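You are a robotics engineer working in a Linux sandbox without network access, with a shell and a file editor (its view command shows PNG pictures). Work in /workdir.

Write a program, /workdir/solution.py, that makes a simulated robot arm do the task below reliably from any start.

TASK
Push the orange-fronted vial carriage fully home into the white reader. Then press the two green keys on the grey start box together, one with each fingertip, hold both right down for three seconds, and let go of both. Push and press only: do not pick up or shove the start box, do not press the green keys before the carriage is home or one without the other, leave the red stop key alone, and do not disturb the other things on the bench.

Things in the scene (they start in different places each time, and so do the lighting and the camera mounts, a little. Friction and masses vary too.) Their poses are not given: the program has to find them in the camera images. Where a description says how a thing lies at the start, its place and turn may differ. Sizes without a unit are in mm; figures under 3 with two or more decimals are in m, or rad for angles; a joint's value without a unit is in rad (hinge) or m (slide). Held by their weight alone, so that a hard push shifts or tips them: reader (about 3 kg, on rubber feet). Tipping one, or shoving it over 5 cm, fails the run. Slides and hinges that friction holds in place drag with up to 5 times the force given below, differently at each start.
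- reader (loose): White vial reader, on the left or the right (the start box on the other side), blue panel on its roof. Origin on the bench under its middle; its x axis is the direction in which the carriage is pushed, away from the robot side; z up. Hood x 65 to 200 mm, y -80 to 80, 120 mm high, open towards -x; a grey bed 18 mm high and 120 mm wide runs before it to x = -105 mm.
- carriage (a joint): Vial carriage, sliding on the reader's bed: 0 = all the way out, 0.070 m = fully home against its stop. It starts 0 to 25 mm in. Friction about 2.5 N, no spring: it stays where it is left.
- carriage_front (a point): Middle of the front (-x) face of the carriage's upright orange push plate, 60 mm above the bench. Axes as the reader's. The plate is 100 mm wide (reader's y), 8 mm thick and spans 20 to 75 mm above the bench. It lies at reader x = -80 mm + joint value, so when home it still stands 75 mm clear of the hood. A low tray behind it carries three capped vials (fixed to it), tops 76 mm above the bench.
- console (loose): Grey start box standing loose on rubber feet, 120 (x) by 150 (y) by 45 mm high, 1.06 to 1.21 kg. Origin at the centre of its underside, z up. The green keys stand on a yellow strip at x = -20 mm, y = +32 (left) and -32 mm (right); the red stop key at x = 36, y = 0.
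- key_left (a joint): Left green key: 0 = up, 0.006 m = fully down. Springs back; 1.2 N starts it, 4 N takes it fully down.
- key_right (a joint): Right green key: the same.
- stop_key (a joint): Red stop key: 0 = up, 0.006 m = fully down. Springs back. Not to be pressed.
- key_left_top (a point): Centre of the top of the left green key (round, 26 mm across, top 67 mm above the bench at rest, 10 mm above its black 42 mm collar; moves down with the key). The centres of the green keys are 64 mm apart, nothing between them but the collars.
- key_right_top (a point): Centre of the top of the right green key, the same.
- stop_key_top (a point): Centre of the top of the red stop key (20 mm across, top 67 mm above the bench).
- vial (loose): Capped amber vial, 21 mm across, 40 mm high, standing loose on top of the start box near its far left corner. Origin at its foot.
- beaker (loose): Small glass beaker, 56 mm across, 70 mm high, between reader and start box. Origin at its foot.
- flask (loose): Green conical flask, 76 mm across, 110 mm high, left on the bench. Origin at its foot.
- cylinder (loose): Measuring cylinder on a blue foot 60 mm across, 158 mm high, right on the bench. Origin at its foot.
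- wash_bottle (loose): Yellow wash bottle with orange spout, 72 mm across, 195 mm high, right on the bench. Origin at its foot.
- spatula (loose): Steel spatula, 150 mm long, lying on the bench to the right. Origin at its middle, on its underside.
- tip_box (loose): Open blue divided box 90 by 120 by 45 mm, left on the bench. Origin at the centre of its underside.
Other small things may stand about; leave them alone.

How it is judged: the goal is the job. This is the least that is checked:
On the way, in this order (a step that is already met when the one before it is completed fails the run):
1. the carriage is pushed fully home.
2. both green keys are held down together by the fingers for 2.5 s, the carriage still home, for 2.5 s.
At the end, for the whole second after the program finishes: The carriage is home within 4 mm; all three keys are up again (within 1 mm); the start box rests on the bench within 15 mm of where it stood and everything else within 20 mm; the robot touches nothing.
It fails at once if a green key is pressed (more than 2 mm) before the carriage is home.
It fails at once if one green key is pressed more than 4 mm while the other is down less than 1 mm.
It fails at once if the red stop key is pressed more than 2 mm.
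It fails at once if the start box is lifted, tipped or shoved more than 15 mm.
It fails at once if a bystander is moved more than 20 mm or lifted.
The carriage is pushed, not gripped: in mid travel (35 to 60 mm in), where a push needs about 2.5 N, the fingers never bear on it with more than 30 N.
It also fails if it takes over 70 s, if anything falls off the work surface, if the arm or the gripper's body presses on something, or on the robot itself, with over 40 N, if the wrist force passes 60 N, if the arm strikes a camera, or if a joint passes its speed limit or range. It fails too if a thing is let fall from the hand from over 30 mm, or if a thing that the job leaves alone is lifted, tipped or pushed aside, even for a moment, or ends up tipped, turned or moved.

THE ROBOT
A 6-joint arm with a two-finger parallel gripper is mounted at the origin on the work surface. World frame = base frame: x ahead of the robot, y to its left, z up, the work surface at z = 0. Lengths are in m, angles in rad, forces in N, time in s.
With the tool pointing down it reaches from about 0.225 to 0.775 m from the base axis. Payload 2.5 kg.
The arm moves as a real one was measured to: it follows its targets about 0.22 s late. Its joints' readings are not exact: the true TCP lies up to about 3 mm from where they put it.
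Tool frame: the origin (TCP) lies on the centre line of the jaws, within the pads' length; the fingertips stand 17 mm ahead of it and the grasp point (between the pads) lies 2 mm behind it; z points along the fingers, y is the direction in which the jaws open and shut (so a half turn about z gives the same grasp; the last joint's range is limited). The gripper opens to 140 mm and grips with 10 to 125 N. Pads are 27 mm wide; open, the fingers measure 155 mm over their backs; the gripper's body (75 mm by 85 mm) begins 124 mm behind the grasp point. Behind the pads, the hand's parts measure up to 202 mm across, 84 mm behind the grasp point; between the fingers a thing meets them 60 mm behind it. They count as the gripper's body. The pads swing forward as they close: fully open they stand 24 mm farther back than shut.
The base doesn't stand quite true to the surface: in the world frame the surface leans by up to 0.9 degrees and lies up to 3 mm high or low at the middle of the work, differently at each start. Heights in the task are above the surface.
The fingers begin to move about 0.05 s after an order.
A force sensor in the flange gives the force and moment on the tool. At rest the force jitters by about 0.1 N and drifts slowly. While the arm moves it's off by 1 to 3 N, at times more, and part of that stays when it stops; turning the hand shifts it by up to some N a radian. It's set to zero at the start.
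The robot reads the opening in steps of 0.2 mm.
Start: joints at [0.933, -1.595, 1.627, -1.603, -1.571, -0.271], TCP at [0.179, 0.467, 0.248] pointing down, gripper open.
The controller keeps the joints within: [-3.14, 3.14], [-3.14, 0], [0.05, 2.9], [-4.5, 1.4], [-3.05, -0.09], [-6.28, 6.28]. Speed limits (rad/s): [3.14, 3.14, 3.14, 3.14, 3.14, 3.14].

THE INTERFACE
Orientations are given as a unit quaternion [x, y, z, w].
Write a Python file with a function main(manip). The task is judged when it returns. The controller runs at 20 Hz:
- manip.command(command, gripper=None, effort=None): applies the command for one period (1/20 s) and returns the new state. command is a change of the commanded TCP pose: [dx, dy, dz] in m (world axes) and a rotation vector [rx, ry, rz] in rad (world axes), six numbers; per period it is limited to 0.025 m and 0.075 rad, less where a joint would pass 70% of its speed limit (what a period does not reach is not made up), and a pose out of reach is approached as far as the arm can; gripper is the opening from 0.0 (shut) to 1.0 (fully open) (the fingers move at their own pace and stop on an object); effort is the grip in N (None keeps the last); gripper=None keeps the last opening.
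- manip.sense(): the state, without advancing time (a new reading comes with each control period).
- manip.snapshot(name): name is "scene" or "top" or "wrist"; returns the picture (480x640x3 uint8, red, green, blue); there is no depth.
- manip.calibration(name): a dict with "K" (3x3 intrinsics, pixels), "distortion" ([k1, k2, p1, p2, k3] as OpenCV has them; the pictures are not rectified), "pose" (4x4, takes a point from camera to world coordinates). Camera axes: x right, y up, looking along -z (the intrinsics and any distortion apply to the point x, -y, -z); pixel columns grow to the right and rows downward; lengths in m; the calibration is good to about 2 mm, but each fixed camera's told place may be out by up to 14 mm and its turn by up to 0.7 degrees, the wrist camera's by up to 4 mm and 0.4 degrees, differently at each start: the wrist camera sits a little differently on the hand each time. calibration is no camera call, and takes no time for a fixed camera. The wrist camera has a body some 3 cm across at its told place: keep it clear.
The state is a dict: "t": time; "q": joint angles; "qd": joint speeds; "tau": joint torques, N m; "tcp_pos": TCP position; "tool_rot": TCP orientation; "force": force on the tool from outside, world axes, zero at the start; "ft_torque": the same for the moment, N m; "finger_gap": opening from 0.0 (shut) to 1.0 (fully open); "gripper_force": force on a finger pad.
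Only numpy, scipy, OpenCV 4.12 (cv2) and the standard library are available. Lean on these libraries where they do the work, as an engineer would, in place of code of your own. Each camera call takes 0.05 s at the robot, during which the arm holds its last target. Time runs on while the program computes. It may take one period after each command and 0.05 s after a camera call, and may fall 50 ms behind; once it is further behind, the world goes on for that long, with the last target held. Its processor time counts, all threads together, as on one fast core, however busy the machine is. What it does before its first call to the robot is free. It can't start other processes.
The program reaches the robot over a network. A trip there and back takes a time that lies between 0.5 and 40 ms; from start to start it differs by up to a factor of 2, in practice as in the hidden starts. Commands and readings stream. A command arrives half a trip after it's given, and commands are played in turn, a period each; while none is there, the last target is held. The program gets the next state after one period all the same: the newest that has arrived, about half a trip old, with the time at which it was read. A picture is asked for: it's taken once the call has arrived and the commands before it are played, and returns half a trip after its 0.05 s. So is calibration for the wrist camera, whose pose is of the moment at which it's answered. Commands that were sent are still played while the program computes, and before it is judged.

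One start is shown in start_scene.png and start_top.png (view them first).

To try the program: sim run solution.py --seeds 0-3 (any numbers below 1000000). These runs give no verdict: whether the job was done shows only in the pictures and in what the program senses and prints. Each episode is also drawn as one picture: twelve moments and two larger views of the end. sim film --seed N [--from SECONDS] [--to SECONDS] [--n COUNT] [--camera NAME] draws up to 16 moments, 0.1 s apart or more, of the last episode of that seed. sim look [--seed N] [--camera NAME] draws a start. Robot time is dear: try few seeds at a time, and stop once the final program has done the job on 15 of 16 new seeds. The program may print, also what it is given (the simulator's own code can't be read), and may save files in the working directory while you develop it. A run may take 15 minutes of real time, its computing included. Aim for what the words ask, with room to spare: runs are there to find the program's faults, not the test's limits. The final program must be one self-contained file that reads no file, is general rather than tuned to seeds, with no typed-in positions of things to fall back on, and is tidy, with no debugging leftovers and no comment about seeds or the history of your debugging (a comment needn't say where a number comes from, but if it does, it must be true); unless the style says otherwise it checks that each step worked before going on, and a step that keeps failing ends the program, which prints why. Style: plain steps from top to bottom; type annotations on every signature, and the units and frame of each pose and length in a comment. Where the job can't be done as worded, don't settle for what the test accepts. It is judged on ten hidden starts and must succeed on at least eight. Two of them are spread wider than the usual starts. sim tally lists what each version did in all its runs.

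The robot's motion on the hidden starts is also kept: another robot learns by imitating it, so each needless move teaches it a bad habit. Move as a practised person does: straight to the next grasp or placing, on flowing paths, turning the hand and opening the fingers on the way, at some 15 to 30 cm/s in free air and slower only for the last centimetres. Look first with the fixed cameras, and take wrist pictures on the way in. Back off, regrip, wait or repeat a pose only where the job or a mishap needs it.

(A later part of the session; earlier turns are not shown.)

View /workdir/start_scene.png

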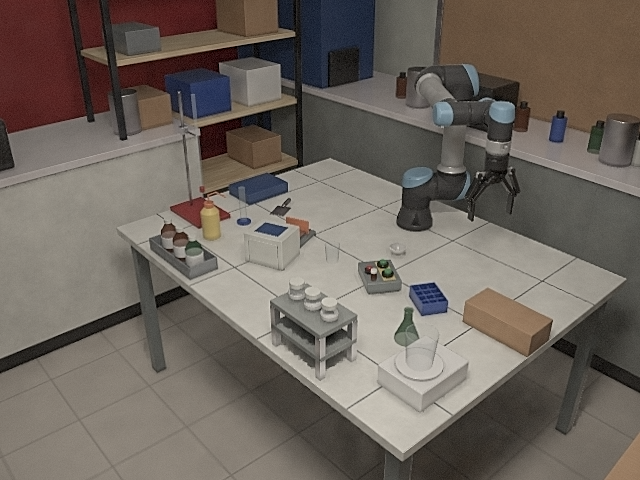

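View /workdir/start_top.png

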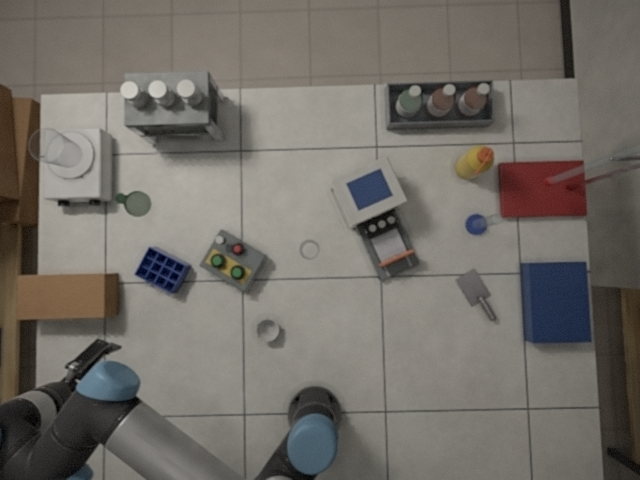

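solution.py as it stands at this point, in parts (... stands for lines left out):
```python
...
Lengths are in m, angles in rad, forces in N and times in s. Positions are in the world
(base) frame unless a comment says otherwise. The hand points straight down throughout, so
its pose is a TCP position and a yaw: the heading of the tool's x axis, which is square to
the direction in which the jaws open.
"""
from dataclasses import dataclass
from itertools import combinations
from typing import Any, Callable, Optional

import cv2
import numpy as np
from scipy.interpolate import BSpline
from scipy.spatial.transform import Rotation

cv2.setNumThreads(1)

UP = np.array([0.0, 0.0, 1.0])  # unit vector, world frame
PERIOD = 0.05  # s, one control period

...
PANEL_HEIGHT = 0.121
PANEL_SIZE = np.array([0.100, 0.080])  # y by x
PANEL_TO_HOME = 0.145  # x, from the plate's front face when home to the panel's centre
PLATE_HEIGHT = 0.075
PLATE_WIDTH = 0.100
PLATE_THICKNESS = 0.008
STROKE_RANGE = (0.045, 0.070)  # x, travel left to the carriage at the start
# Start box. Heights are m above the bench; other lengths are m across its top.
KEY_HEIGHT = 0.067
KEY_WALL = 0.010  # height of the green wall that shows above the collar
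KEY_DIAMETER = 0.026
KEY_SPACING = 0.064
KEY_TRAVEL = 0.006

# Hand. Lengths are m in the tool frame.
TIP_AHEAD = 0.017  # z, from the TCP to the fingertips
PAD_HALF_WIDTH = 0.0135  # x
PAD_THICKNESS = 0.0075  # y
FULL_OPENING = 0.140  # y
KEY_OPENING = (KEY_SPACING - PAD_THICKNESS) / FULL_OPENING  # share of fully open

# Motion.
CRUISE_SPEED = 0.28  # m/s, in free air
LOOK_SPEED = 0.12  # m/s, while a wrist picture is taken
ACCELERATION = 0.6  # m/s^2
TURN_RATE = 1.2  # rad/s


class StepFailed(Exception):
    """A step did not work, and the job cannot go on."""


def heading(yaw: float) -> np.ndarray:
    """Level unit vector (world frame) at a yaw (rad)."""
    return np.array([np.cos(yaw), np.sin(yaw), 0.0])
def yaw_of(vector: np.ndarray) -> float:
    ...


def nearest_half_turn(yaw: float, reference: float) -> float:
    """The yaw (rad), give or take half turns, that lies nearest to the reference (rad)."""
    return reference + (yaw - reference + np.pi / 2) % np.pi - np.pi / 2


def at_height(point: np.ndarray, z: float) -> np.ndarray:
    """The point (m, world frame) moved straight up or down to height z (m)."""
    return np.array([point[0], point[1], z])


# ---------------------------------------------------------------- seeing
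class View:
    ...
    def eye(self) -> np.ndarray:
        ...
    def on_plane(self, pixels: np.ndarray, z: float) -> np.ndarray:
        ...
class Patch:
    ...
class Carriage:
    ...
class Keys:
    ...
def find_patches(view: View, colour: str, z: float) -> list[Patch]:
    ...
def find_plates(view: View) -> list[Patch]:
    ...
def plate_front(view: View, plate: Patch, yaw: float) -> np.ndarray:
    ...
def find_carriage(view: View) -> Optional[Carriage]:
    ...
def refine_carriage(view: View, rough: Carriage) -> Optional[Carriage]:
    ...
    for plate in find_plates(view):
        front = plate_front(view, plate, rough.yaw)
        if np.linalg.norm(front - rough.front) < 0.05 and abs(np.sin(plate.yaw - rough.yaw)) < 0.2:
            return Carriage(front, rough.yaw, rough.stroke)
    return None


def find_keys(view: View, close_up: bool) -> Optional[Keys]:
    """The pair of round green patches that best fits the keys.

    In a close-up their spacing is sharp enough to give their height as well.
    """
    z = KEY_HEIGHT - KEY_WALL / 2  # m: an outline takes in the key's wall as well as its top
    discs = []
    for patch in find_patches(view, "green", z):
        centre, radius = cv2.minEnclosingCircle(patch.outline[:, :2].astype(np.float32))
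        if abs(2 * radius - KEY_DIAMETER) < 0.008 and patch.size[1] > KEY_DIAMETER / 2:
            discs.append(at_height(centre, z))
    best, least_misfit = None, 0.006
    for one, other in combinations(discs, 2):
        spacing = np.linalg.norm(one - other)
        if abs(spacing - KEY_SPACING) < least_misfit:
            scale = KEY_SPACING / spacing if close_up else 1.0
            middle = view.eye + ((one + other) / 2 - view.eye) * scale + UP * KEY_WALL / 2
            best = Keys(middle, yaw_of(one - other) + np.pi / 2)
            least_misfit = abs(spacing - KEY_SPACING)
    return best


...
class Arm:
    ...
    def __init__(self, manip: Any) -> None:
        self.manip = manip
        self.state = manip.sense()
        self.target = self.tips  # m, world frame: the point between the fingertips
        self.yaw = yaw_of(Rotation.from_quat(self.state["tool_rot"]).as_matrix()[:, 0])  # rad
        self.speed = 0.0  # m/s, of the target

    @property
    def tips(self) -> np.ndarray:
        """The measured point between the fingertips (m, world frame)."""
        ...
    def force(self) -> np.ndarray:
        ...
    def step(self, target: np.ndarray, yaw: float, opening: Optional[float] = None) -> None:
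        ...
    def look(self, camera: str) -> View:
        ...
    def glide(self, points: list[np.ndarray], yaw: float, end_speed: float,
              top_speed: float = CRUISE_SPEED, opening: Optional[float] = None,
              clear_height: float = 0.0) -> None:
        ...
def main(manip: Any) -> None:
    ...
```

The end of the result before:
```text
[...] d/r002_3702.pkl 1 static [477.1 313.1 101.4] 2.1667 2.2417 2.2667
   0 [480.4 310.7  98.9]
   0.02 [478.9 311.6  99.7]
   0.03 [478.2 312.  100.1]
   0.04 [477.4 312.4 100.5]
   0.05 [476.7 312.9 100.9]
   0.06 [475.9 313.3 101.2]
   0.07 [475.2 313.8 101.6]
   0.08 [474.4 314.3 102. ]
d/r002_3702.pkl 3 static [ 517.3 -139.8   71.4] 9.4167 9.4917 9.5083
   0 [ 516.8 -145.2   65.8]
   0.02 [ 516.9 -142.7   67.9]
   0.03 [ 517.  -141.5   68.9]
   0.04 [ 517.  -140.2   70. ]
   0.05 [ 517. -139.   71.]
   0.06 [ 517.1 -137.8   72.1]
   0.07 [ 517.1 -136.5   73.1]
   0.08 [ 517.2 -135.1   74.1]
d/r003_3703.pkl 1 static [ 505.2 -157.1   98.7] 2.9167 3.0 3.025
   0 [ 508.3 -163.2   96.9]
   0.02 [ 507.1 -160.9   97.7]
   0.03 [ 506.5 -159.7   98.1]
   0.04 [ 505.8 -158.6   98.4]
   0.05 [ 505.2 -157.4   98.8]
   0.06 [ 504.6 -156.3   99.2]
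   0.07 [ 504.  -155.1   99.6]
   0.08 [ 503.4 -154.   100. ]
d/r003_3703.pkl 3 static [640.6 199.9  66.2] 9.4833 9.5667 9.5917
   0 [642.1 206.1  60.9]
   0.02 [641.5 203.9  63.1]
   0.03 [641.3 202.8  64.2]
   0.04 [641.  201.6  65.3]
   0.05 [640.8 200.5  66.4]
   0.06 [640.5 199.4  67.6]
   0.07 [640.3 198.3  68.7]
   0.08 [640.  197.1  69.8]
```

```bash
cd /workdir; python3 -c "
import cv2,numpy as np,pickle,glob
o=[]
for f in sorted(glob.glob('d/p*.pkl')):
    D=pickle.load(open(f,'rb')); o.append(cv2.resize(D['scene'][0][130:330,200:500,::-1],None,fx=4,fy=4,interpolation=cv2.INTER_CUBIC))
    from solution import *
    rays=[]
    for n in ('top','scene'):
        im,c=D[n]; h=cv2.cvtColor(im,cv2.COLOR_RGB2HSV); m=cv2.inRange(h,(155,90,70),(172,255,255))
        k,l,st,ce=cv2.connectedComponentsWithStats(m); js=[j for j in range(1,k) if st[j,4]>60]; j=min(js,key=lambda j:ce[j,1])
        v=View(im,c['K'],c['distortion'],c['pose']); print(n,ce[j],[v.on_plane(ce[j],z)[0].round(3) for z in (.1,.15,.2)])
cv2.imwrite('m.png',np.vstack(o))"
```

View /workdir/m.png

```text
top [348.67039106 332.35009311] [array([ 0.246, -0.087,  0.1  ]), array([ 0.253, -0.084,  0.15 ]), array([ 0.261, -0.082,  0.2  ])]
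scene [347.38118812 197.76732673] [array([ 0.235, -0.139,  0.1  ]), array([ 0.311, -0.061,  0.15 ]), array([0.388, 0.017, 0.2  ])]
top [344.80381944 333.5       ] [array([ 0.259, -0.102,  0.1  ]), array([ 0.267, -0.099,  0.15 ]), array([ 0.275, -0.097,  0.2  ])]
scene [350.33333333 197.20512821] [array([ 0.166, -0.171,  0.1  ]), array([ 0.239, -0.096,  0.15 ]), array([ 0.313, -0.022,  0.2  ])]
```

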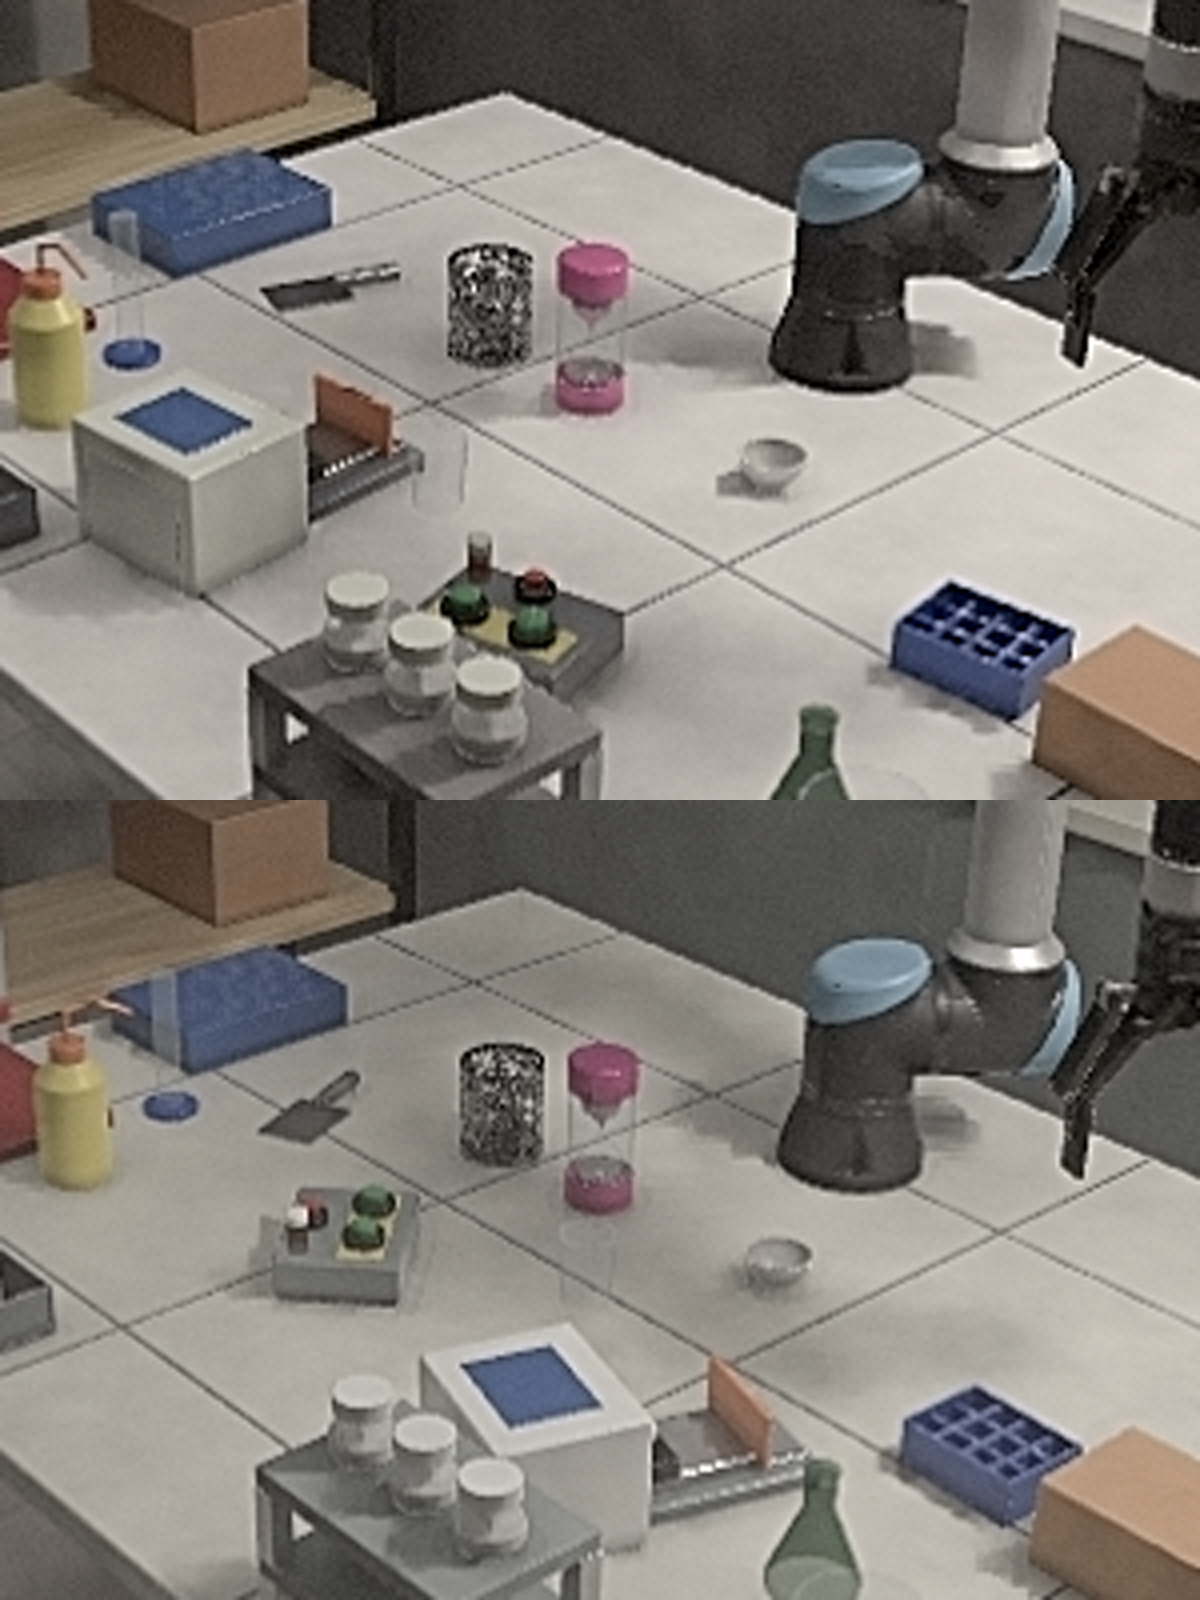

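```bash
cd /workdir; python3 - <<'E'
s=open('solution.py').read()
s=s.replace('import Rotation','import Rotation, Slerp').replace('Any, Callable, Optional','Any, Optional')
a=s.index('# Hand. Lengths'); b=s.index('class StepFailed')
s=s[:a].rstrip()+'''
KEY_START_FORCE = 1.2  # N
KEY_FULL_FORCE = 4.0  # N

# Hand. Lengths are m in the tool frame.
TIP_AHEAD = 0.0145  # z, from the TCP to the fingertips at the opening for the keys
SENSOR_TO_TIPS = 0.342  # z, from the point about which moments are read to the fingertips
PAD_HALF_WIDTH = 0.0135  # x
PAD_THICKNESS = 0.0075  # y
FULL_OPENING = 0.140  # y
KEY_OPENING = (KEY_SPACING - PAD_THICKNESS) / FULL_OPENING  # share of fully open
TOUCH_FORCE = 1.0  # N, on both pads together
PICTURE_AGE = 0.05  # s, from a picture to the state that comes back with it

# Free motion. Heights are m, world frame, of the fingertips.
CRUISE_SPEED = 0.28  # m/s
LOOK_SPEED = 0.14  # m/s, while a wrist picture is taken
ACCELERATION = 0.6  # m/s^2
TURN_RATE = 1.2  # rad/s
CROSSING_HEIGHT = 0.235  # over the tall things near the base
TRANSFER_HEIGHT = 0.200  # over the reader's hood
LOOK_HEIGHT = 0.130

# The push. Lengths are m along the reader's x axis.
PUSH_HEIGHT = 0.050  # m, world frame, of the fingertips as they meet the plate
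PUSH_SINK = 0.1  # m down per m ahead: pad friction then holds the reader down on its feet
MEET_SPEED = 0.04  # m/s
PUSH_SPEED = 0.06  # m/s
CREEP_SPEED = 0.008  # m/s
CREEP_ZONE = 0.003  # either side of where the stop is expected
STOP_FORCE = 2.0  # N above the sliding drag
HOME_TOLERANCE = 0.002

# The press.
PRESS_SPEED = 0.015  # m/s
PRESS_FORCE = 18.0  # N, on both keys together
PRESS_GAIN = 8e-6  # m per period for each N of force error
LEVEL_GAIN = 8e-5  # rad per period for each N of difference between the keys
HOLD_TIME = 3.1  # s

ATTEMPTS = 3


'''+s[b:]
s=s.replace('''def find_keys(''','''def travel_left(view: View, yaw: float) -> Optional[float]:
    """How far (m) the carriage is from home, in a wrist view from the end of the push.

    This is read off the gap between the plate and the near edge of the blue panel, so it
    holds even if the reader has slid. yaw (rad, world frame) is the direction of the push.
    """
    ahead, left = heading(yaw), heading(yaw + np.pi / 2)
    plates = [patch for patch in find_plates(view) if abs(np.sin(patch.yaw - yaw)) < 0.2]
    panels = [patch for patch in find_patches(view, "blue", PANEL_HEIGHT)
              if abs(np.ptp(patch.outline @ left) - PANEL_SIZE[0]) < 0.015]
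    if not plates or not panels:
        return None
    plate, panel = (min(patches, key=lambda patch: abs((patch.centre - view.eye) @ left))
                    for patches in (plates, panels))

    # The panel's known width shows how much higher the reader stands than was assumed.
    scale = PANEL_SIZE[0] / np.ptp(panel.outline @ left)
    rise = (view.eye[2] - PANEL_HEIGHT) * (1 - scale)  # m
    plate_scale = 1 - rise / (view.eye[2] - PLATE_HEIGHT)
    edge = np.percentile((panel.outline - view.eye) @ ahead, 15) * scale
    front = (plate_front(view, plate, yaw) - view.eye) @ ahead * plate_scale
    return edge + PANEL_SIZE[1] / 2 - front - PANEL_TO_HOME


def find_keys(''')
s=s.replace('''        self.speed = 0.0  # m/s, of the target
''','''        self.speed = 0.0  # m/s, of the target
        self.wrist_camera = manip.calibration("wrist")
        self.camera_mount = (np.linalg.inv(self.tool_pose())  # camera frame to tool frame, m
                             @ np.array(self.wrist_camera["pose"]))
''')
a=s.index('    @property\n    def force'); b=s.index('    def glide')
s=s[:a]+'''    @property
    def pad_force(self) -> float:
        """The force on both pads together (N)."""
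        return 2 * self.state["gripper_force"]

    @property
    def tip_moment(self) -> float:
        """The moment (N m) on the hand about the tool's x axis through the fingertips."""
        moment = self.state["ft_torque"] + np.cross(UP * SENSOR_TO_TIPS, self.state["force"])
        return moment @ heading(self.yaw)

    def tool_pose(self) -> np.ndarray:
        """The measured pose (4x4, tool frame to world frame, m)."""
        return pose_matrix(Rotation.from_quat(self.state["tool_rot"]), self.state["tcp_pos"])

    def step(self, target: np.ndarray, yaw: Optional[float] = None,
             opening: Optional[float] = None, roll: float = 0.0) -> None:
        """One period towards a fingertip position (m, world frame) and yaw (rad).

        roll (rad) tips the hand by that much more about its x axis through the fingertips.
        """
        yaw = self.yaw if yaw is None else yaw
        move, tilt = target - self.target, heading(yaw) * roll
        command = np.r_[move + np.cross(tilt, UP * TIP_AHEAD), tilt + UP * (yaw - self.yaw)]
        self.state = self.manip.command(command, gripper=opening)
        self.target, self.yaw, self.speed = target, yaw, np.linalg.norm(move) / PERIOD

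    def look_from_top(self) -> View:
        """A picture from the fixed top camera."""
        told = self.manip.calibration("top")
        return View(self.manip.snapshot("top"), np.array(told["K"]),
                    np.array(told["distortion"]), np.array(told["pose"]))

    def look_from_wrist(self) -> tuple[View, np.ndarray]:
        """A wrist picture, and where the fingertips were (m, world frame) as it was taken."""
        before = self.state
        image = self.manip.snapshot("wrist")
        after = self.state = self.manip.sense()
        share = 1 - PICTURE_AGE / max(after["t"] - before["t"], PICTURE_AGE)
        tcp = (1 - share) * np.array(before["tcp_pos"]) + share * np.array(after["tcp_pos"])
        turn = Slerp([0, 1], Rotation.from_quat([before["tool_rot"], after["tool_rot"]]))(share)
        view = View(image, np.array(self.wrist_camera["K"]),
                    np.array(self.wrist_camera["distortion"]),
                    pose_matrix(turn, tcp) @ self.camera_mount)
        return view, tcp - UP * TIP_AHEAD

'''+s[b:]
s=s.replace('''def at_height(''','''def pose_matrix(turn: Rotation, position: np.ndarray) -> np.ndarray:
    """The 4x4 pose with this orientation and position (m), in their frame."""
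    return np.vstack([np.c_[turn.as_matrix(), position], [0.0, 0.0, 0.0, 1.0]])


def at_height(''')
s=s[:s.index('def main')]+'''# ---------------------------------------------------------------- the steps


def survey(arm: Arm) -> tuple[Carriage, Keys]:
    """Find the carriage and the keys roughly, with the top camera."""
    for _ in range(ATTEMPTS):
        view = arm.look_from_top()
        carriage, keys = find_carriage(view), find_keys(view, close_up=False)
        if carriage and keys:
            return carriage, keys
    raise StepFailed(f"the top camera does not show the {'keys' if carriage else 'carriage'}")


def reach_carriage(arm: Arm, rough: Carriage) -> Carriage:
    """Bring the shut fingers down before the plate, and sight it with the wrist on the way."""
    ahead = heading(rough.yaw)
    standoff = PAD_HALF_WIDTH + 0.022  # m, from the plate back to the line of descent
    over = at_height(rough.front - ahead * standoff, CROSSING_HEIGHT)
    way = over - arm.target
    level_until = over - way * min(0.5, 0.18 / np.linalg.norm(way))
    arm.glide([level_until, over, at_height(over, LOOK_HEIGHT)], rough.yaw, LOOK_SPEED, opening=0.0)

    for _ in range(ATTEMPTS):
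        carriage = refine_carriage(arm.look_from_wrist()[0], rough)
        if carriage:
            break
    else:
        raise StepFailed("the wrist camera does not show the push plate")

    foot = at_height(carriage.front - ahead * standoff, PUSH_HEIGHT)
    arm.glide([foot + UP * 0.05, foot, foot + ahead * 0.014], carriage.yaw, MEET_SPEED)
    return carriage


def slide_to_stop(arm: Arm, ahead: np.ndarray, stop: float, stroke: Optional[float]) -> None:
    """Push along the unit vector ahead (world frame) until the carriage's stop is felt.

    stop (m along ahead, world frame) is where the fingertips should then be; the push ends
    just past it in any case, because the reader may slide at little more than the drag.
    Given the stroke (m), stop is set anew from where the plate is first felt.
    """
    drags = []  # N
    while arm.target @ ahead < stop + CREEP_ZONE + 0.001:
        room = max(stop - CREEP_ZONE - arm.target @ ahead, 0.0)  # m
        speed = min(PUSH_SPEED if drags else MEET_SPEED, np.sqrt(0.25 * ACCELERATION * room))
        last_tips = arm.tips
        arm.step(arm.target + (ahead - UP * PUSH_SINK) * max(speed, CREEP_SPEED) * PERIOD)
        if arm.pad_force < TOUCH_FORCE:
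            continue
        if not drags and stroke is not None:
            stop = (last_tips + arm.tips) / 2 @ ahead + stroke
        drags.append(arm.pad_force)
        if len(drags) > 4 and arm.pad_force > np.median(drags) + STOP_FORCE:
            break
    if not drags:
        raise StepFailed("the fingers did not meet the push plate")
    arm.step(arm.target - ahead * ((arm.target - arm.tips) @ ahead))  # take the load off


def push_carriage_home(arm: Arm, carriage: Carriage) -> None:
    """Push the carriage to its stop, and check with the wrist camera that it is home."""
    ahead = heading(carriage.yaw)
    stop, stroke = carriage.front @ ahead - PAD_HALF_WIDTH + carriage.stroke, carriage.stroke
    for _ in range(ATTEMPTS):
        slide_to_stop(arm, ahead, stop, stroke)
        view, tips = arm.look_from_wrist()
        left = travel_left(view, carriage.yaw)
        print('left', left)
        return


def reach_keys(arm: Arm, rough: Keys) -> Keys:
    """Leave the carriage, turn and open the hand on the way, and come down over the keys."""
    back = arm.target - heading(arm.yaw) * 0.02
    yaw = nearest_half_turn(rough.yaw, arm.yaw)
    over = at_height(rough.middle, TRANSFER_HEIGHT + 0.02)
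    arm.speed = 0.0
    arm.glide([back, at_height(back, TRANSFER_HEIGHT), over, at_height(over, LOOK_HEIGHT + 0.02)],
              yaw, LOOK_SPEED, opening=KEY_OPENING, clear_height=PLATE_HEIGHT + 0.035)

    for _ in range(ATTEMPTS):
        keys = find_keys(arm.look_from_wrist()[0], close_up=True)
        if keys and np.linalg.norm(keys.middle - rough.middle) < 0.05:
            break
    else:
        raise StepFailed("the wrist camera does not show the green keys")

    arm.glide([keys.middle + UP * 0.045, keys.middle + UP * 0.006],
              nearest_half_turn(keys.yaw, yaw), PRESS_SPEED)
    return keys


def press_keys(arm: Arm, keys: Keys) -> None:
    """Press both keys right down and hold them there."""
    # Down until the keys are felt. The force then tells how far in they already are.
    free_moments = [arm.tip_moment]  # N m
    while arm.pad_force < 1.5 * KEY_START_FORCE:
        if arm.tips[2] < keys.middle[2] - 0.012:
            raise StepFailed("the fingers did not meet the keys")
        if arm.pad_force == 0:
            free_moments.append(arm.tip_moment)
        arm.step(arm.target - UP * PRESS_SPEED * PERIOD)
    zero_moment = np.mean(free_moments[-6:])
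    share_in = (arm.pad_force / 2 - KEY_START_FORCE) / (KEY_FULL_FORCE - KEY_START_FORCE)
    bottom = arm.tips[2] - KEY_TRAVEL * (1 - np.clip(share_in, 0, 1)) - 0.001  # m, world frame
    while arm.target[2] > bottom:
        arm.step(at_height(arm.target, max(bottom, arm.target[2] - PRESS_SPEED * PERIOD)))
    print('bottom', bottom, keys.middle)

    # Hold the force, and roll the hand to share it evenly, since the bench may lean.
    held, rolled, difference = 0.0, 0.0, 0.0  # s, rad, N (left key less right key)
    for _ in range(round(3 * HOLD_TIME / PERIOD)):
        difference += 0.4 * ((arm.tip_moment - zero_moment) / (KEY_SPACING / 2) - difference)
        both_down = (arm.pad_force - abs(difference)) / 2 > KEY_FULL_FORCE + 1.0
        held = held + PERIOD if both_down else 0.0
        if held >= HOLD_TIME:
            print('rolled', rolled, difference)
            return
        sink, roll = 0.0, 0.0  # m, rad
        if arm.tips[2] < bottom + 0.0015:
            sink = PRESS_GAIN * (PRESS_FORCE - arm.pad_force)
            roll = np.clip(rolled + LEVEL_GAIN * difference, -0.03, 0.03) - rolled
        rolled += roll
        arm.step(arm.target - UP * sink, roll=roll)
    raise StepFailed("the keys would not stay right down together")


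def let_go(arm: Arm) -> None:
    """Lift both fingers straight off the keys."""
    arm.glide([arm.target + UP * 0.07], arm.yaw, 0.0)
    if arm.pad_force > TOUCH_FORCE:
        raise StepFailed("the fingers are still touching something")


def main(manip: Any) -> None:
    arm = Arm(manip)
    try:
        rough_carriage, rough_keys = survey(arm)
        carriage = reach_carriage(arm, rough_carriage)
        push_carriage_home(arm, carriage)
        top_camera_error = carriage.front - rough_carriage.front  # m, world frame
        keys = reach_keys(arm, Keys(rough_keys.middle + top_camera_error, rough_keys.yaw))
        press_keys(arm, keys)
        let_go(arm)
    except StepFailed as reason:
        print(f"Stopped: {reason}.")
    else:
        print("Done: carriage home, both keys held for three seconds and let go.")
'''
open('solution.py','w').write(s)
w=open('wrap.txt').read()
w=w.replace("    try: _main(L)\n","    try:\n        _main(L); L.snapshot('top'); L.calibration('top')\n").replace("        if s.pics: s.pics[-1].update(cal=c, c=s.m.sense())","        s.cal[n] = c").replace("s.log = [];","s.log = []; s.cal = {};").replace("s0=s0)","s0=s0, cal=L.cal)")
open('wrap.txt','w').write(w)
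E
cat solution.py wrap.txt > dev.py; sim run dev.py --seeds 1-4
```

```text
seed 1: ran (16.08 s)
  peaks (forces smoothed over 0.04 s; joint_speed as a share of its limit): {'wrist_N': 20.43, 'joint_speed': 0.25}
  printed:
    left 0.0014621987212015963
    bottom 0.05932329133932782 [0.641  0.2003 0.0664]
    rolled 0.005577562151638636 1.2076092066691002
    Done: carriage home, both keys held for three seconds and let go.
    d/r007_5578.pkl
seed 2: ran (15.55 s)
  peaks (forces smoothed over 0.04 s; joint_speed as a share of its limit): {'wrist_N': 21.8, 'joint_speed': 0.19}
  printed:
    left -0.0007775537700471513
    bottom 0.057797053695407115 [ 0.5062 -0.2998  0.0616]
    rolled 0.013496586355216333 2.4432328010966886
    Done: carriage home, both keys held for three seconds and let go.
    d/r006_5577.pkl
seed 3: ran (17.5 s)
  peaks (forces smoothed over 0.04 s; joint_speed as a share of its limit): {'wrist_N': 24.35, 'joint_speed': 0.48}
  printed:
    left -0.0017608755185163638
    bottom 0.06010711980897805 [0.511  0.2406 0.0712]
    rolled 0.013830204671190258 -1.1456386231825828
    Done: carriage home, both keys held for three seconds and let go.
    d/r004_5579.pkl
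seed 4: ran (15.61 s)
  peaks (forces smoothed over 0.04 s; joint_speed as a share of its limit): {'wrist_N': 21.64, 'joint_speed': 0.32}
  printed:
    left 0.00021118836666181307
    bottom 0.06268799192322119 [0.6033 0.2031 0.0631]
    rolled 0.00942060408984436 -0.8096189064961861
    Done: carriage home, both keys held for three seconds and let go.
    d/r005_5581.pkl
seed 1 drawn, picture: /workdir/pics/film_8_1.png
seed 2 drawn, picture: /workdir/pics/film_8_2.png
seed 3 drawn, picture: /workdir/pics/film_8_3.png
seed 4 drawn, picture: /workdir/pics/film_8_4.png
4 run
```

```bash
cd /workdir; cat > an2.py <<'E'
import pickle,sys,numpy as np,cv2
from solution import *
np.set_printoptions(precision=1,suppress=True,linewidth=220)
ims=[]
for f in sys.argv[1:]:
    D=pickle.load(open(f,'rb')); P=D['pics']; L=D['log']; p0=D['s0']['tcp_pos']; c=D['cal']['top']
    V=[View(P[j]['im'],c['K'],c['distortion'],c['pose']) for j in (0,-1)]
    C=[find_carriage(v) for v in V]
    pan=[[p.centre for p in find_patches(v,'blue',.121) if abs(p.size-PANEL_SIZE).max()<.01] for v in V]
    ah=heading(C[0].yaw); print('=====',f,'stroke',round(C[0].stroke*1e3,1))
    if pan[1]:
        q=min(pan[1],key=lambda x:np.linalg.norm(x-C[0].front)); print('reader moved',(q-min(pan[0],key=lambda x:np.linalg.norm(x-q)))*1e3,'left(top)',[round(((q-p.centre)@ah+.004-PANEL_TO_HOME)*1e3,1) for p in find_plates(V[1]) if np.linalg.norm(q-p.centre)<.17])
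    S=L[P[1]['i']:P[2]['i']+8]; g=np.array([s['gripper_force']*2 for s in S]); k=np.argmax(g>1)
    x=np.array([s['tcp_pos']@ah for s in S]); x0=(x[k]+x[k-1])/2
    F=np.array([s['force'] for s in S]); F-=F[k-4:k].mean(0)
    print('x',(x[k-1:]-x0)*1e3); print('pad',g[k-1:]); print('Fa',-F[k-1:]@ah); print('Fz',F[k-1:,2])
    S=L[P[3]['i']:]; g=np.array([s['gripper_force']*2 for s in S]); k=np.argmax(g>1)
    yaw=yaw_of(Rotation.from_quat(S[k]['tool_rot']).as_matrix()[:,0])
    M=np.array([(s['ft_torque']+np.cross(UP*.342,s['force']))@heading(yaw) for s in S]); M=(M-M[k-6:k].mean())/.032
    print('keys k',k,'z',(np.array([s['tcp_pos'][2] for s in S])[k-1::2]-.0145)*1e3); print('pad',g[k-1::2]); print('diff',M[k-1::2])
    print('gaps',[(round(L[p['i']]['t']-L[p['i']-1]['t'],2)) for p in P[1:-1]], 'first',L[0]['t'])
    ims.append(np.hstack([p['im'] for p in P[1:4]]))
cv2.imwrite('m.png',np.vstack(ims[:4])[...,::-1])
E
python3 an2.py d/r007* d/r006* d/r004* d/r005*
```

View /workdir/m.png

```text
===== d/r007_5578.pkl stroke 61.9
reader moved [1.1 0.5 0. ] left(top) [np.float64(1.9)]
x [-0.7  0.7  2.5  4.5  6.7  9.1 11.6 14.3 17.1 20.  22.9 25.8 28.8 31.7 34.6 37.4 40.1 42.5 44.9 47.  49.  50.7 52.3 53.7 54.9 55.8 56.7 57.3 57.9 58.4 58.9 59.4 59.8 60.2 60.6 61.  61.4 61.7 62.  62.4 62.3 62.1 61.5
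 60.3 58.4 56.2 53.8]
pad [ 0.  11.8 11.6 11.5 11.6 11.6 11.6 11.6 11.6 11.6 11.6 11.6 11.6 11.6 11.6 11.6 11.6 11.5 11.5 11.5 11.5 11.5 11.4 11.4 11.4 11.3 11.3 11.4 11.3 11.3 11.2 11.3 11.3 11.3 11.3 11.3 11.3 15.5 13.9  8.1  4.4  0.4  0.
  0.   0.   0.   0. ]
Fa [ 0.4 12.4 11.8 11.8 11.  10.8 11.2 11.6 11.4 11.4 11.2 11.2 11.9 11.6 11.3 11.8 10.9 11.5 11.  10.8 11.6 11.4 11.3 11.5 10.9 10.9 11.7 11.5 11.5 11.6 11.2 11.4 11.7 12.  11.8 11.3 11.3 15.9 14.1  8.5  5.1  0.9 -0.7
 -1.  -0.8 -0.4  0.6]
Fz [ 0.1 10.7 11.  10.9 10.5 11.1 11.1 10.7 10.8 11.4 10.9 11.3 10.4 11.  10.9 10.7 11.5 11.1 11.  10.8 11.3 10.6 10.7 10.8 11.1 10.5 11.  11.3 11.  11.9 10.8 11.1 11.5 10.9 11.  11.4 11.4 15.1 13.7  7.6  4.4  0.2 -0.
 -0.3 -1.  -0.7 -0.2]
keys k 23 z [ 67.1  65.7  64.3  62.8  61.5  60.6  60.4  60.4  60.3  60.3  60.3  60.2  60.2  60.2  60.2  60.2  60.2  60.2  60.2  60.2  60.2  60.2  60.2  60.2  60.2  60.2  60.2  60.2  60.2  60.2  60.2  60.2  60.2  60.2  60.2  60.2
  60.2  60.2  60.2  60.2  60.2  60.2  60.2  60.5  63.1  70.   81.9  96.6 110. ]
pad [ 0.   2.9  4.2  5.5  6.7  7.5 11.6 13.2 14.3 15.3 16.1 16.6 17.  17.3 17.5 17.7 17.8 17.8 17.9 18.  18.  18.  18.1 18.  18.  18.  18.  18.  18.  18.  18.  18.1 18.1 18.1 18.  18.  18.  18.  18.  18.  18.  17.9 17.7
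  8.3  5.   0.   0.   0.   0. ]
diff [ 0.4  0.8  1.4 -1.2  4.8  1.8  4.3  5.3  7.6  8.1  3.7  4.7  2.4 -2.1  1.8 -1.5 -1.7  0.  -1.9 -0.3  0.6  3.4  1.4 -0.1 -0.5  1.8 -0.4 -4.2 -3.7 -3.4  0.1 -1.2 -1.6  0.  -0.9 -0.3  0.3  2.6  0.5 -1.   1.1  1.6  0.3
  2.9 -5.4  2.8 -8.2 -6.4  3.8]
gaps [0.13, 0.13, 0.13] first 0.1417
===== d/r006_5577.pkl stroke 61.7
reader moved [-0.   0.1  0. ] left(top) [np.float64(2.6)]
x [-1.   1.   2.8  4.8  6.9  9.2 11.7 14.4 17.2 20.1 23.  25.9 28.9 31.8 34.7 37.5 40.1 42.6 45.  47.1 49.1 50.9 52.5 53.9 55.1 56.1 56.9 57.6 58.1 58.7 59.1 59.6 59.9 60.  60.  59.9 59.8 59.6 58.7 56.9 54.8 52.4]
pad [ 0.   4.   4.4  4.4  4.4  4.4  4.4  4.5  4.5  4.5  4.5  4.5  4.5  4.5  4.4  4.4  4.4  4.4  4.3  4.3  4.3  4.3  4.3  4.2  4.2  4.2  4.2  4.2  4.2  4.2  4.2  4.2  9.  13.2 13.4 10.6  6.8  0.   0.   0.   0.   0. ]
Fa [ 0.3  5.1  4.1  4.6  4.8  4.9  5.2  5.5  5.5  5.   4.7  4.5  3.9  4.3  5.   5.8  5.1  3.9  3.6  4.1  4.5  4.6  5.1  4.6  4.3  4.4  3.8  4.   3.9  3.8  4.2  4.2  9.5 13.2 13.9 10.6  6.7  0.1  0.4 -0.3  0.5  0.2]
Fz [-0.1  3.5  4.4  4.9  4.5  4.6  4.3  4.8  4.8  4.8  4.6  4.2  3.8  4.5  4.6  4.9  4.7  4.6  4.1  4.6  4.5  4.5  4.8  4.8  4.4  4.5  4.6  3.9  4.2  4.3  4.1  3.6  8.  11.8 12.2 10.1  7.  -0.3 -0.1 -0.7 -0.6 -0.9]
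keys k 19 z [ 66.2  64.3  62.7  61.2  59.8  59.2  59.1  59.   59.   59.   58.9  58.9  58.9  58.9  58.9  58.9  58.9  58.9  58.9  58.9  58.9  58.9  58.9  58.9  58.9  58.8  58.8  58.8  58.8  58.8  58.8  58.8  58.8  58.9  58.8  58.8
  58.8  58.8  58.8  58.8  58.8  58.8  58.8  58.8  58.8  58.8  58.8  59.1  61.5  68.1  79.7  94.3 107.9]
pad [ 0.   2.9  4.3  5.7  6.9 14.7 18.  19.5 19.8 19.4 18.8 17.8 17.4 17.2 17.1 16.7 17.6 17.9 18.  18.  17.8 17.6 17.3 17.6 17.7 17.8 17.9 18.  18.  17.9 17.9 17.9 17.9 17.9 17.9 17.9 18.  18.  18.1 18.1 18.1 18.1 18.1
 18.1 18.  18.  17.9  8.5  5.2  0.   0.   0.   0. ]
diff [-2.1  2.5  6.   2.2 -1.   9.3 13.1 16.2 15.5 15.9 13.1 14.9 12.3  9.   0.6 -5.2 -6.3 -4.7 -7.1 -4.8 -4.4 -5.  -4.1 -4.2 -0.7  4.3  2.8  7.4  4.8  3.2  3.4  1.8 -2.6 -3.3 -2.2 -2.4 -0.1 -0.8 -1.8 -0.   1.7 -1.9 -0.7
  0.3  2.8  3.3  2.2  0.8  0.7  6.7 -3.4 -4.7 -1.4]
gaps [0.13, 0.13, 0.13] first 0.15
===== d/r004_5579.pkl stroke 60.3
reader moved [0.7 0.2 0. ] left(top) [np.float64(0.9)]
x [-0.7  0.7  2.4  4.4  6.5  8.9 11.4 14.1 16.9 19.8 22.7 25.6 28.6 31.5 34.3 37.  39.6 42.  44.2 46.3 48.2 49.8 51.3 52.6 53.6 54.5 55.2 55.9 56.4 56.9 57.4 57.8 58.3 58.7 59.1 59.5 59.7 59.8 60.2 60.1 59.9 59.5 58.3
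 56.5 54.2 51.8]
pad [ 0.  12.4 12.3 12.3 12.3 12.3 12.3 12.3 12.4 12.4 12.4 12.4 12.3 12.3 12.3 12.3 12.3 12.2 12.3 12.2 12.2 12.2 12.2 12.1 12.1 12.1 12.1 12.1 12.1 12.1 12.1 12.1 12.  12.  12.1 12.1 16.5 18.2 11.3  7.3  2.4  0.   0.
  0.   0.   0. ]
Fa [-0.2 12.6 12.5 13.  12.7 12.4 12.9 12.9 12.2 11.7 12.1 12.3 12.7 12.2 12.2 12.  12.3 12.2 12.1 11.9 11.8 12.3 11.8 11.9 11.6 11.9 12.5 11.9 12.  12.3 12.2 12.  12.3 11.9 12.  12.2 16.4 18.5 11.1  7.2  2.2 -0.8 -0.8
 -0.4 -0.9 -0.3]
Fz [-0.1 10.9 10.9 11.1 11.7 11.1 11.1 10.7 11.  11.8 11.6 10.8 11.  11.  12.2 12.  11.7 11.4 11.5 12.2 11.1 12.2 12.4 11.8 12.1 11.7 11.7 11.9 11.1 12.5 11.7 12.4 11.5 11.7 12.8 11.9 15.6 17.4 11.7  7.4  1.8  0.1 -0.7
 -1.4 -1.7 -1.4]
keys k 28 z [ 68.   66.7  65.3  63.8  62.5  61.6  61.5  61.4  61.4  61.4  61.3  61.3  61.3  61.3  61.3  61.2  61.2  61.2  61.2  61.2  61.2  61.2  61.2  61.1  61.1  61.1  61.1  61.1  61.1  61.1  61.2  61.2  61.2  61.2  61.1  61.1
  61.1  61.2  61.1  61.2  61.1  61.2  61.2  61.1  61.2  61.1  61.2  61.2  61.1  61.2  62.3  67.1  76.6  90.4 104.9]
pad [ 0.1  2.8  4.1  5.4  6.7 13.5 17.5 18.9 19.7 19.6 19.2 18.6 18.  17.4 16.8 16.4 16.1 16.3 16.7 17.2 17.6 17.9 18.  18.1 18.2 18.2 18.1 18.  18.  17.9 17.9 17.9 17.9 17.9 18.  18.  18.  18.  18.1 18.1 18.1 18.  18.
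 18.  18.  18.  18.  18.  18.  14.3  6.6  2.   0.   0.   0. ]
diff [ -2.5  -2.9  -2.7  -4.2  -4.1   1.3   8.8   7.    9.2  11.4   8.6  11.6   9.8   8.1   8.7   6.2   8.    6.3   4.8  -0.2  -1.3  -3.8  -1.8  -1.5  -3.2  -0.    0.3   1.9   1.    2.8   0.4   5.7   1.2   0.1  -1.5  -0.6
   0.1  -2.7  -0.   -0.4  -0.5   4.7   5.3   3.6   3.5   0.4   1.6   0.1  -3.   -1.  -13.7  -9.8  -2.1  -3.8   4. ]
gaps [0.12, 0.12, 0.12] first 0.1417
===== d/r005_5581.pkl stroke 51.8
reader moved [-0.3 -0.1  0. ] left(top) [np.float64(-0.3)]
x [-1.   1.   2.5  4.5  6.6  9.  11.5 14.2 17.  19.9 22.7 25.6 28.3 30.8 33.3 35.6 37.6 39.5 41.3 42.8 44.1 45.2 46.1 46.9 47.6 48.1 48.6 49.1 49.5 50.  50.4 50.8 51.2 51.6 52.  52.4 52.8 53.2 53.6 53.8 53.8 53.7 53.5
 53.2 52.1 50.3 48.1 45.7]
pad [ 0.   3.6  8.3  8.4  8.4  8.5  8.5  8.5  8.5  8.5  8.5  8.5  8.4  8.4  8.4  8.4  8.4  8.3  8.3  8.3  8.2  8.2  8.2  8.2  8.2  8.2  8.2  8.3  8.2  8.2  8.2  8.2  8.1  8.1  8.1  8.1  8.1  8.1  8.1 13.3 12.9  9.7  5.5
  0.   0.   0.   0.   0. ]
Fa [ 0.2  0.6  8.8  9.   9.   8.8  8.6  8.7  8.7  8.4  8.   8.   9.1  8.3  8.8  8.7  8.1  7.9  8.2  8.3  8.7  8.3  8.3  7.9  8.2  8.4  8.5  8.4  8.6  8.7  8.2  8.6  8.4  8.1  8.1  8.3  8.1  7.8  8.  13.5 13.2  9.8  5.5
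  0.  -0.3 -0.8 -0.3  0.2]
Fz [-0.   2.8  8.3  8.4  8.4  8.4  8.2  8.3  9.   9.2  9.1  8.7  8.5  8.3  8.1  7.9  8.1  8.3  9.2  8.9  8.4  8.6  8.5  8.   8.4  8.4  8.4  9.   8.8  9.1  8.7  8.6  8.3  8.4  7.8  7.6  7.5  8.1  8.3 14.2 14.  10.3  6.2
  0.6  0.2 -0.6 -0.4 -1.3]
keys k 16 z [ 71.7  68.7  66.7  65.1  64.1  64.   63.9  63.9  63.9  63.8  63.8  63.8  63.8  63.8  63.7  63.7  63.7  63.7  63.7  63.7  63.7  63.7  63.7  63.7  63.7  63.7  63.7  63.7  63.7  63.7  63.7  63.7  63.7  63.7  63.7  63.7
  63.7  63.8  64.8  69.5  78.9  92.8 107.2]
pad [ 0.   3.3  5.1  6.6  9.9 14.6 16.6 17.7 18.1 18.2 18.1 17.8 17.5 17.2 16.9 17.  17.  17.1 17.2 17.2 17.3 17.4 17.6 17.7 17.8 17.9 18.  18.  18.  18.  18.  17.9 17.9 17.9 17.9 18.  18.  14.9  6.7  2.2  0.   0.   0. ]
diff [ 4.1 -2.9 -0.5 -5.8 -0.7  1.7  5.  10.3  6.   6.5  6.8  8.9  7.4  4.3  3.1  4.2 -0.6  0.8 -0.1 -2.   2.3 -2.1 -1.1  0.7 -1.   0.9  4.   2.1  0.7  0.8  1.1  0.6 -1.  -1.6 -3.6  0.4 -0.5 -2.9 -4.1 -3.2 -3.   8.8  5.4]
gaps [0.13, 0.12, 0.13] first 0.1333
```

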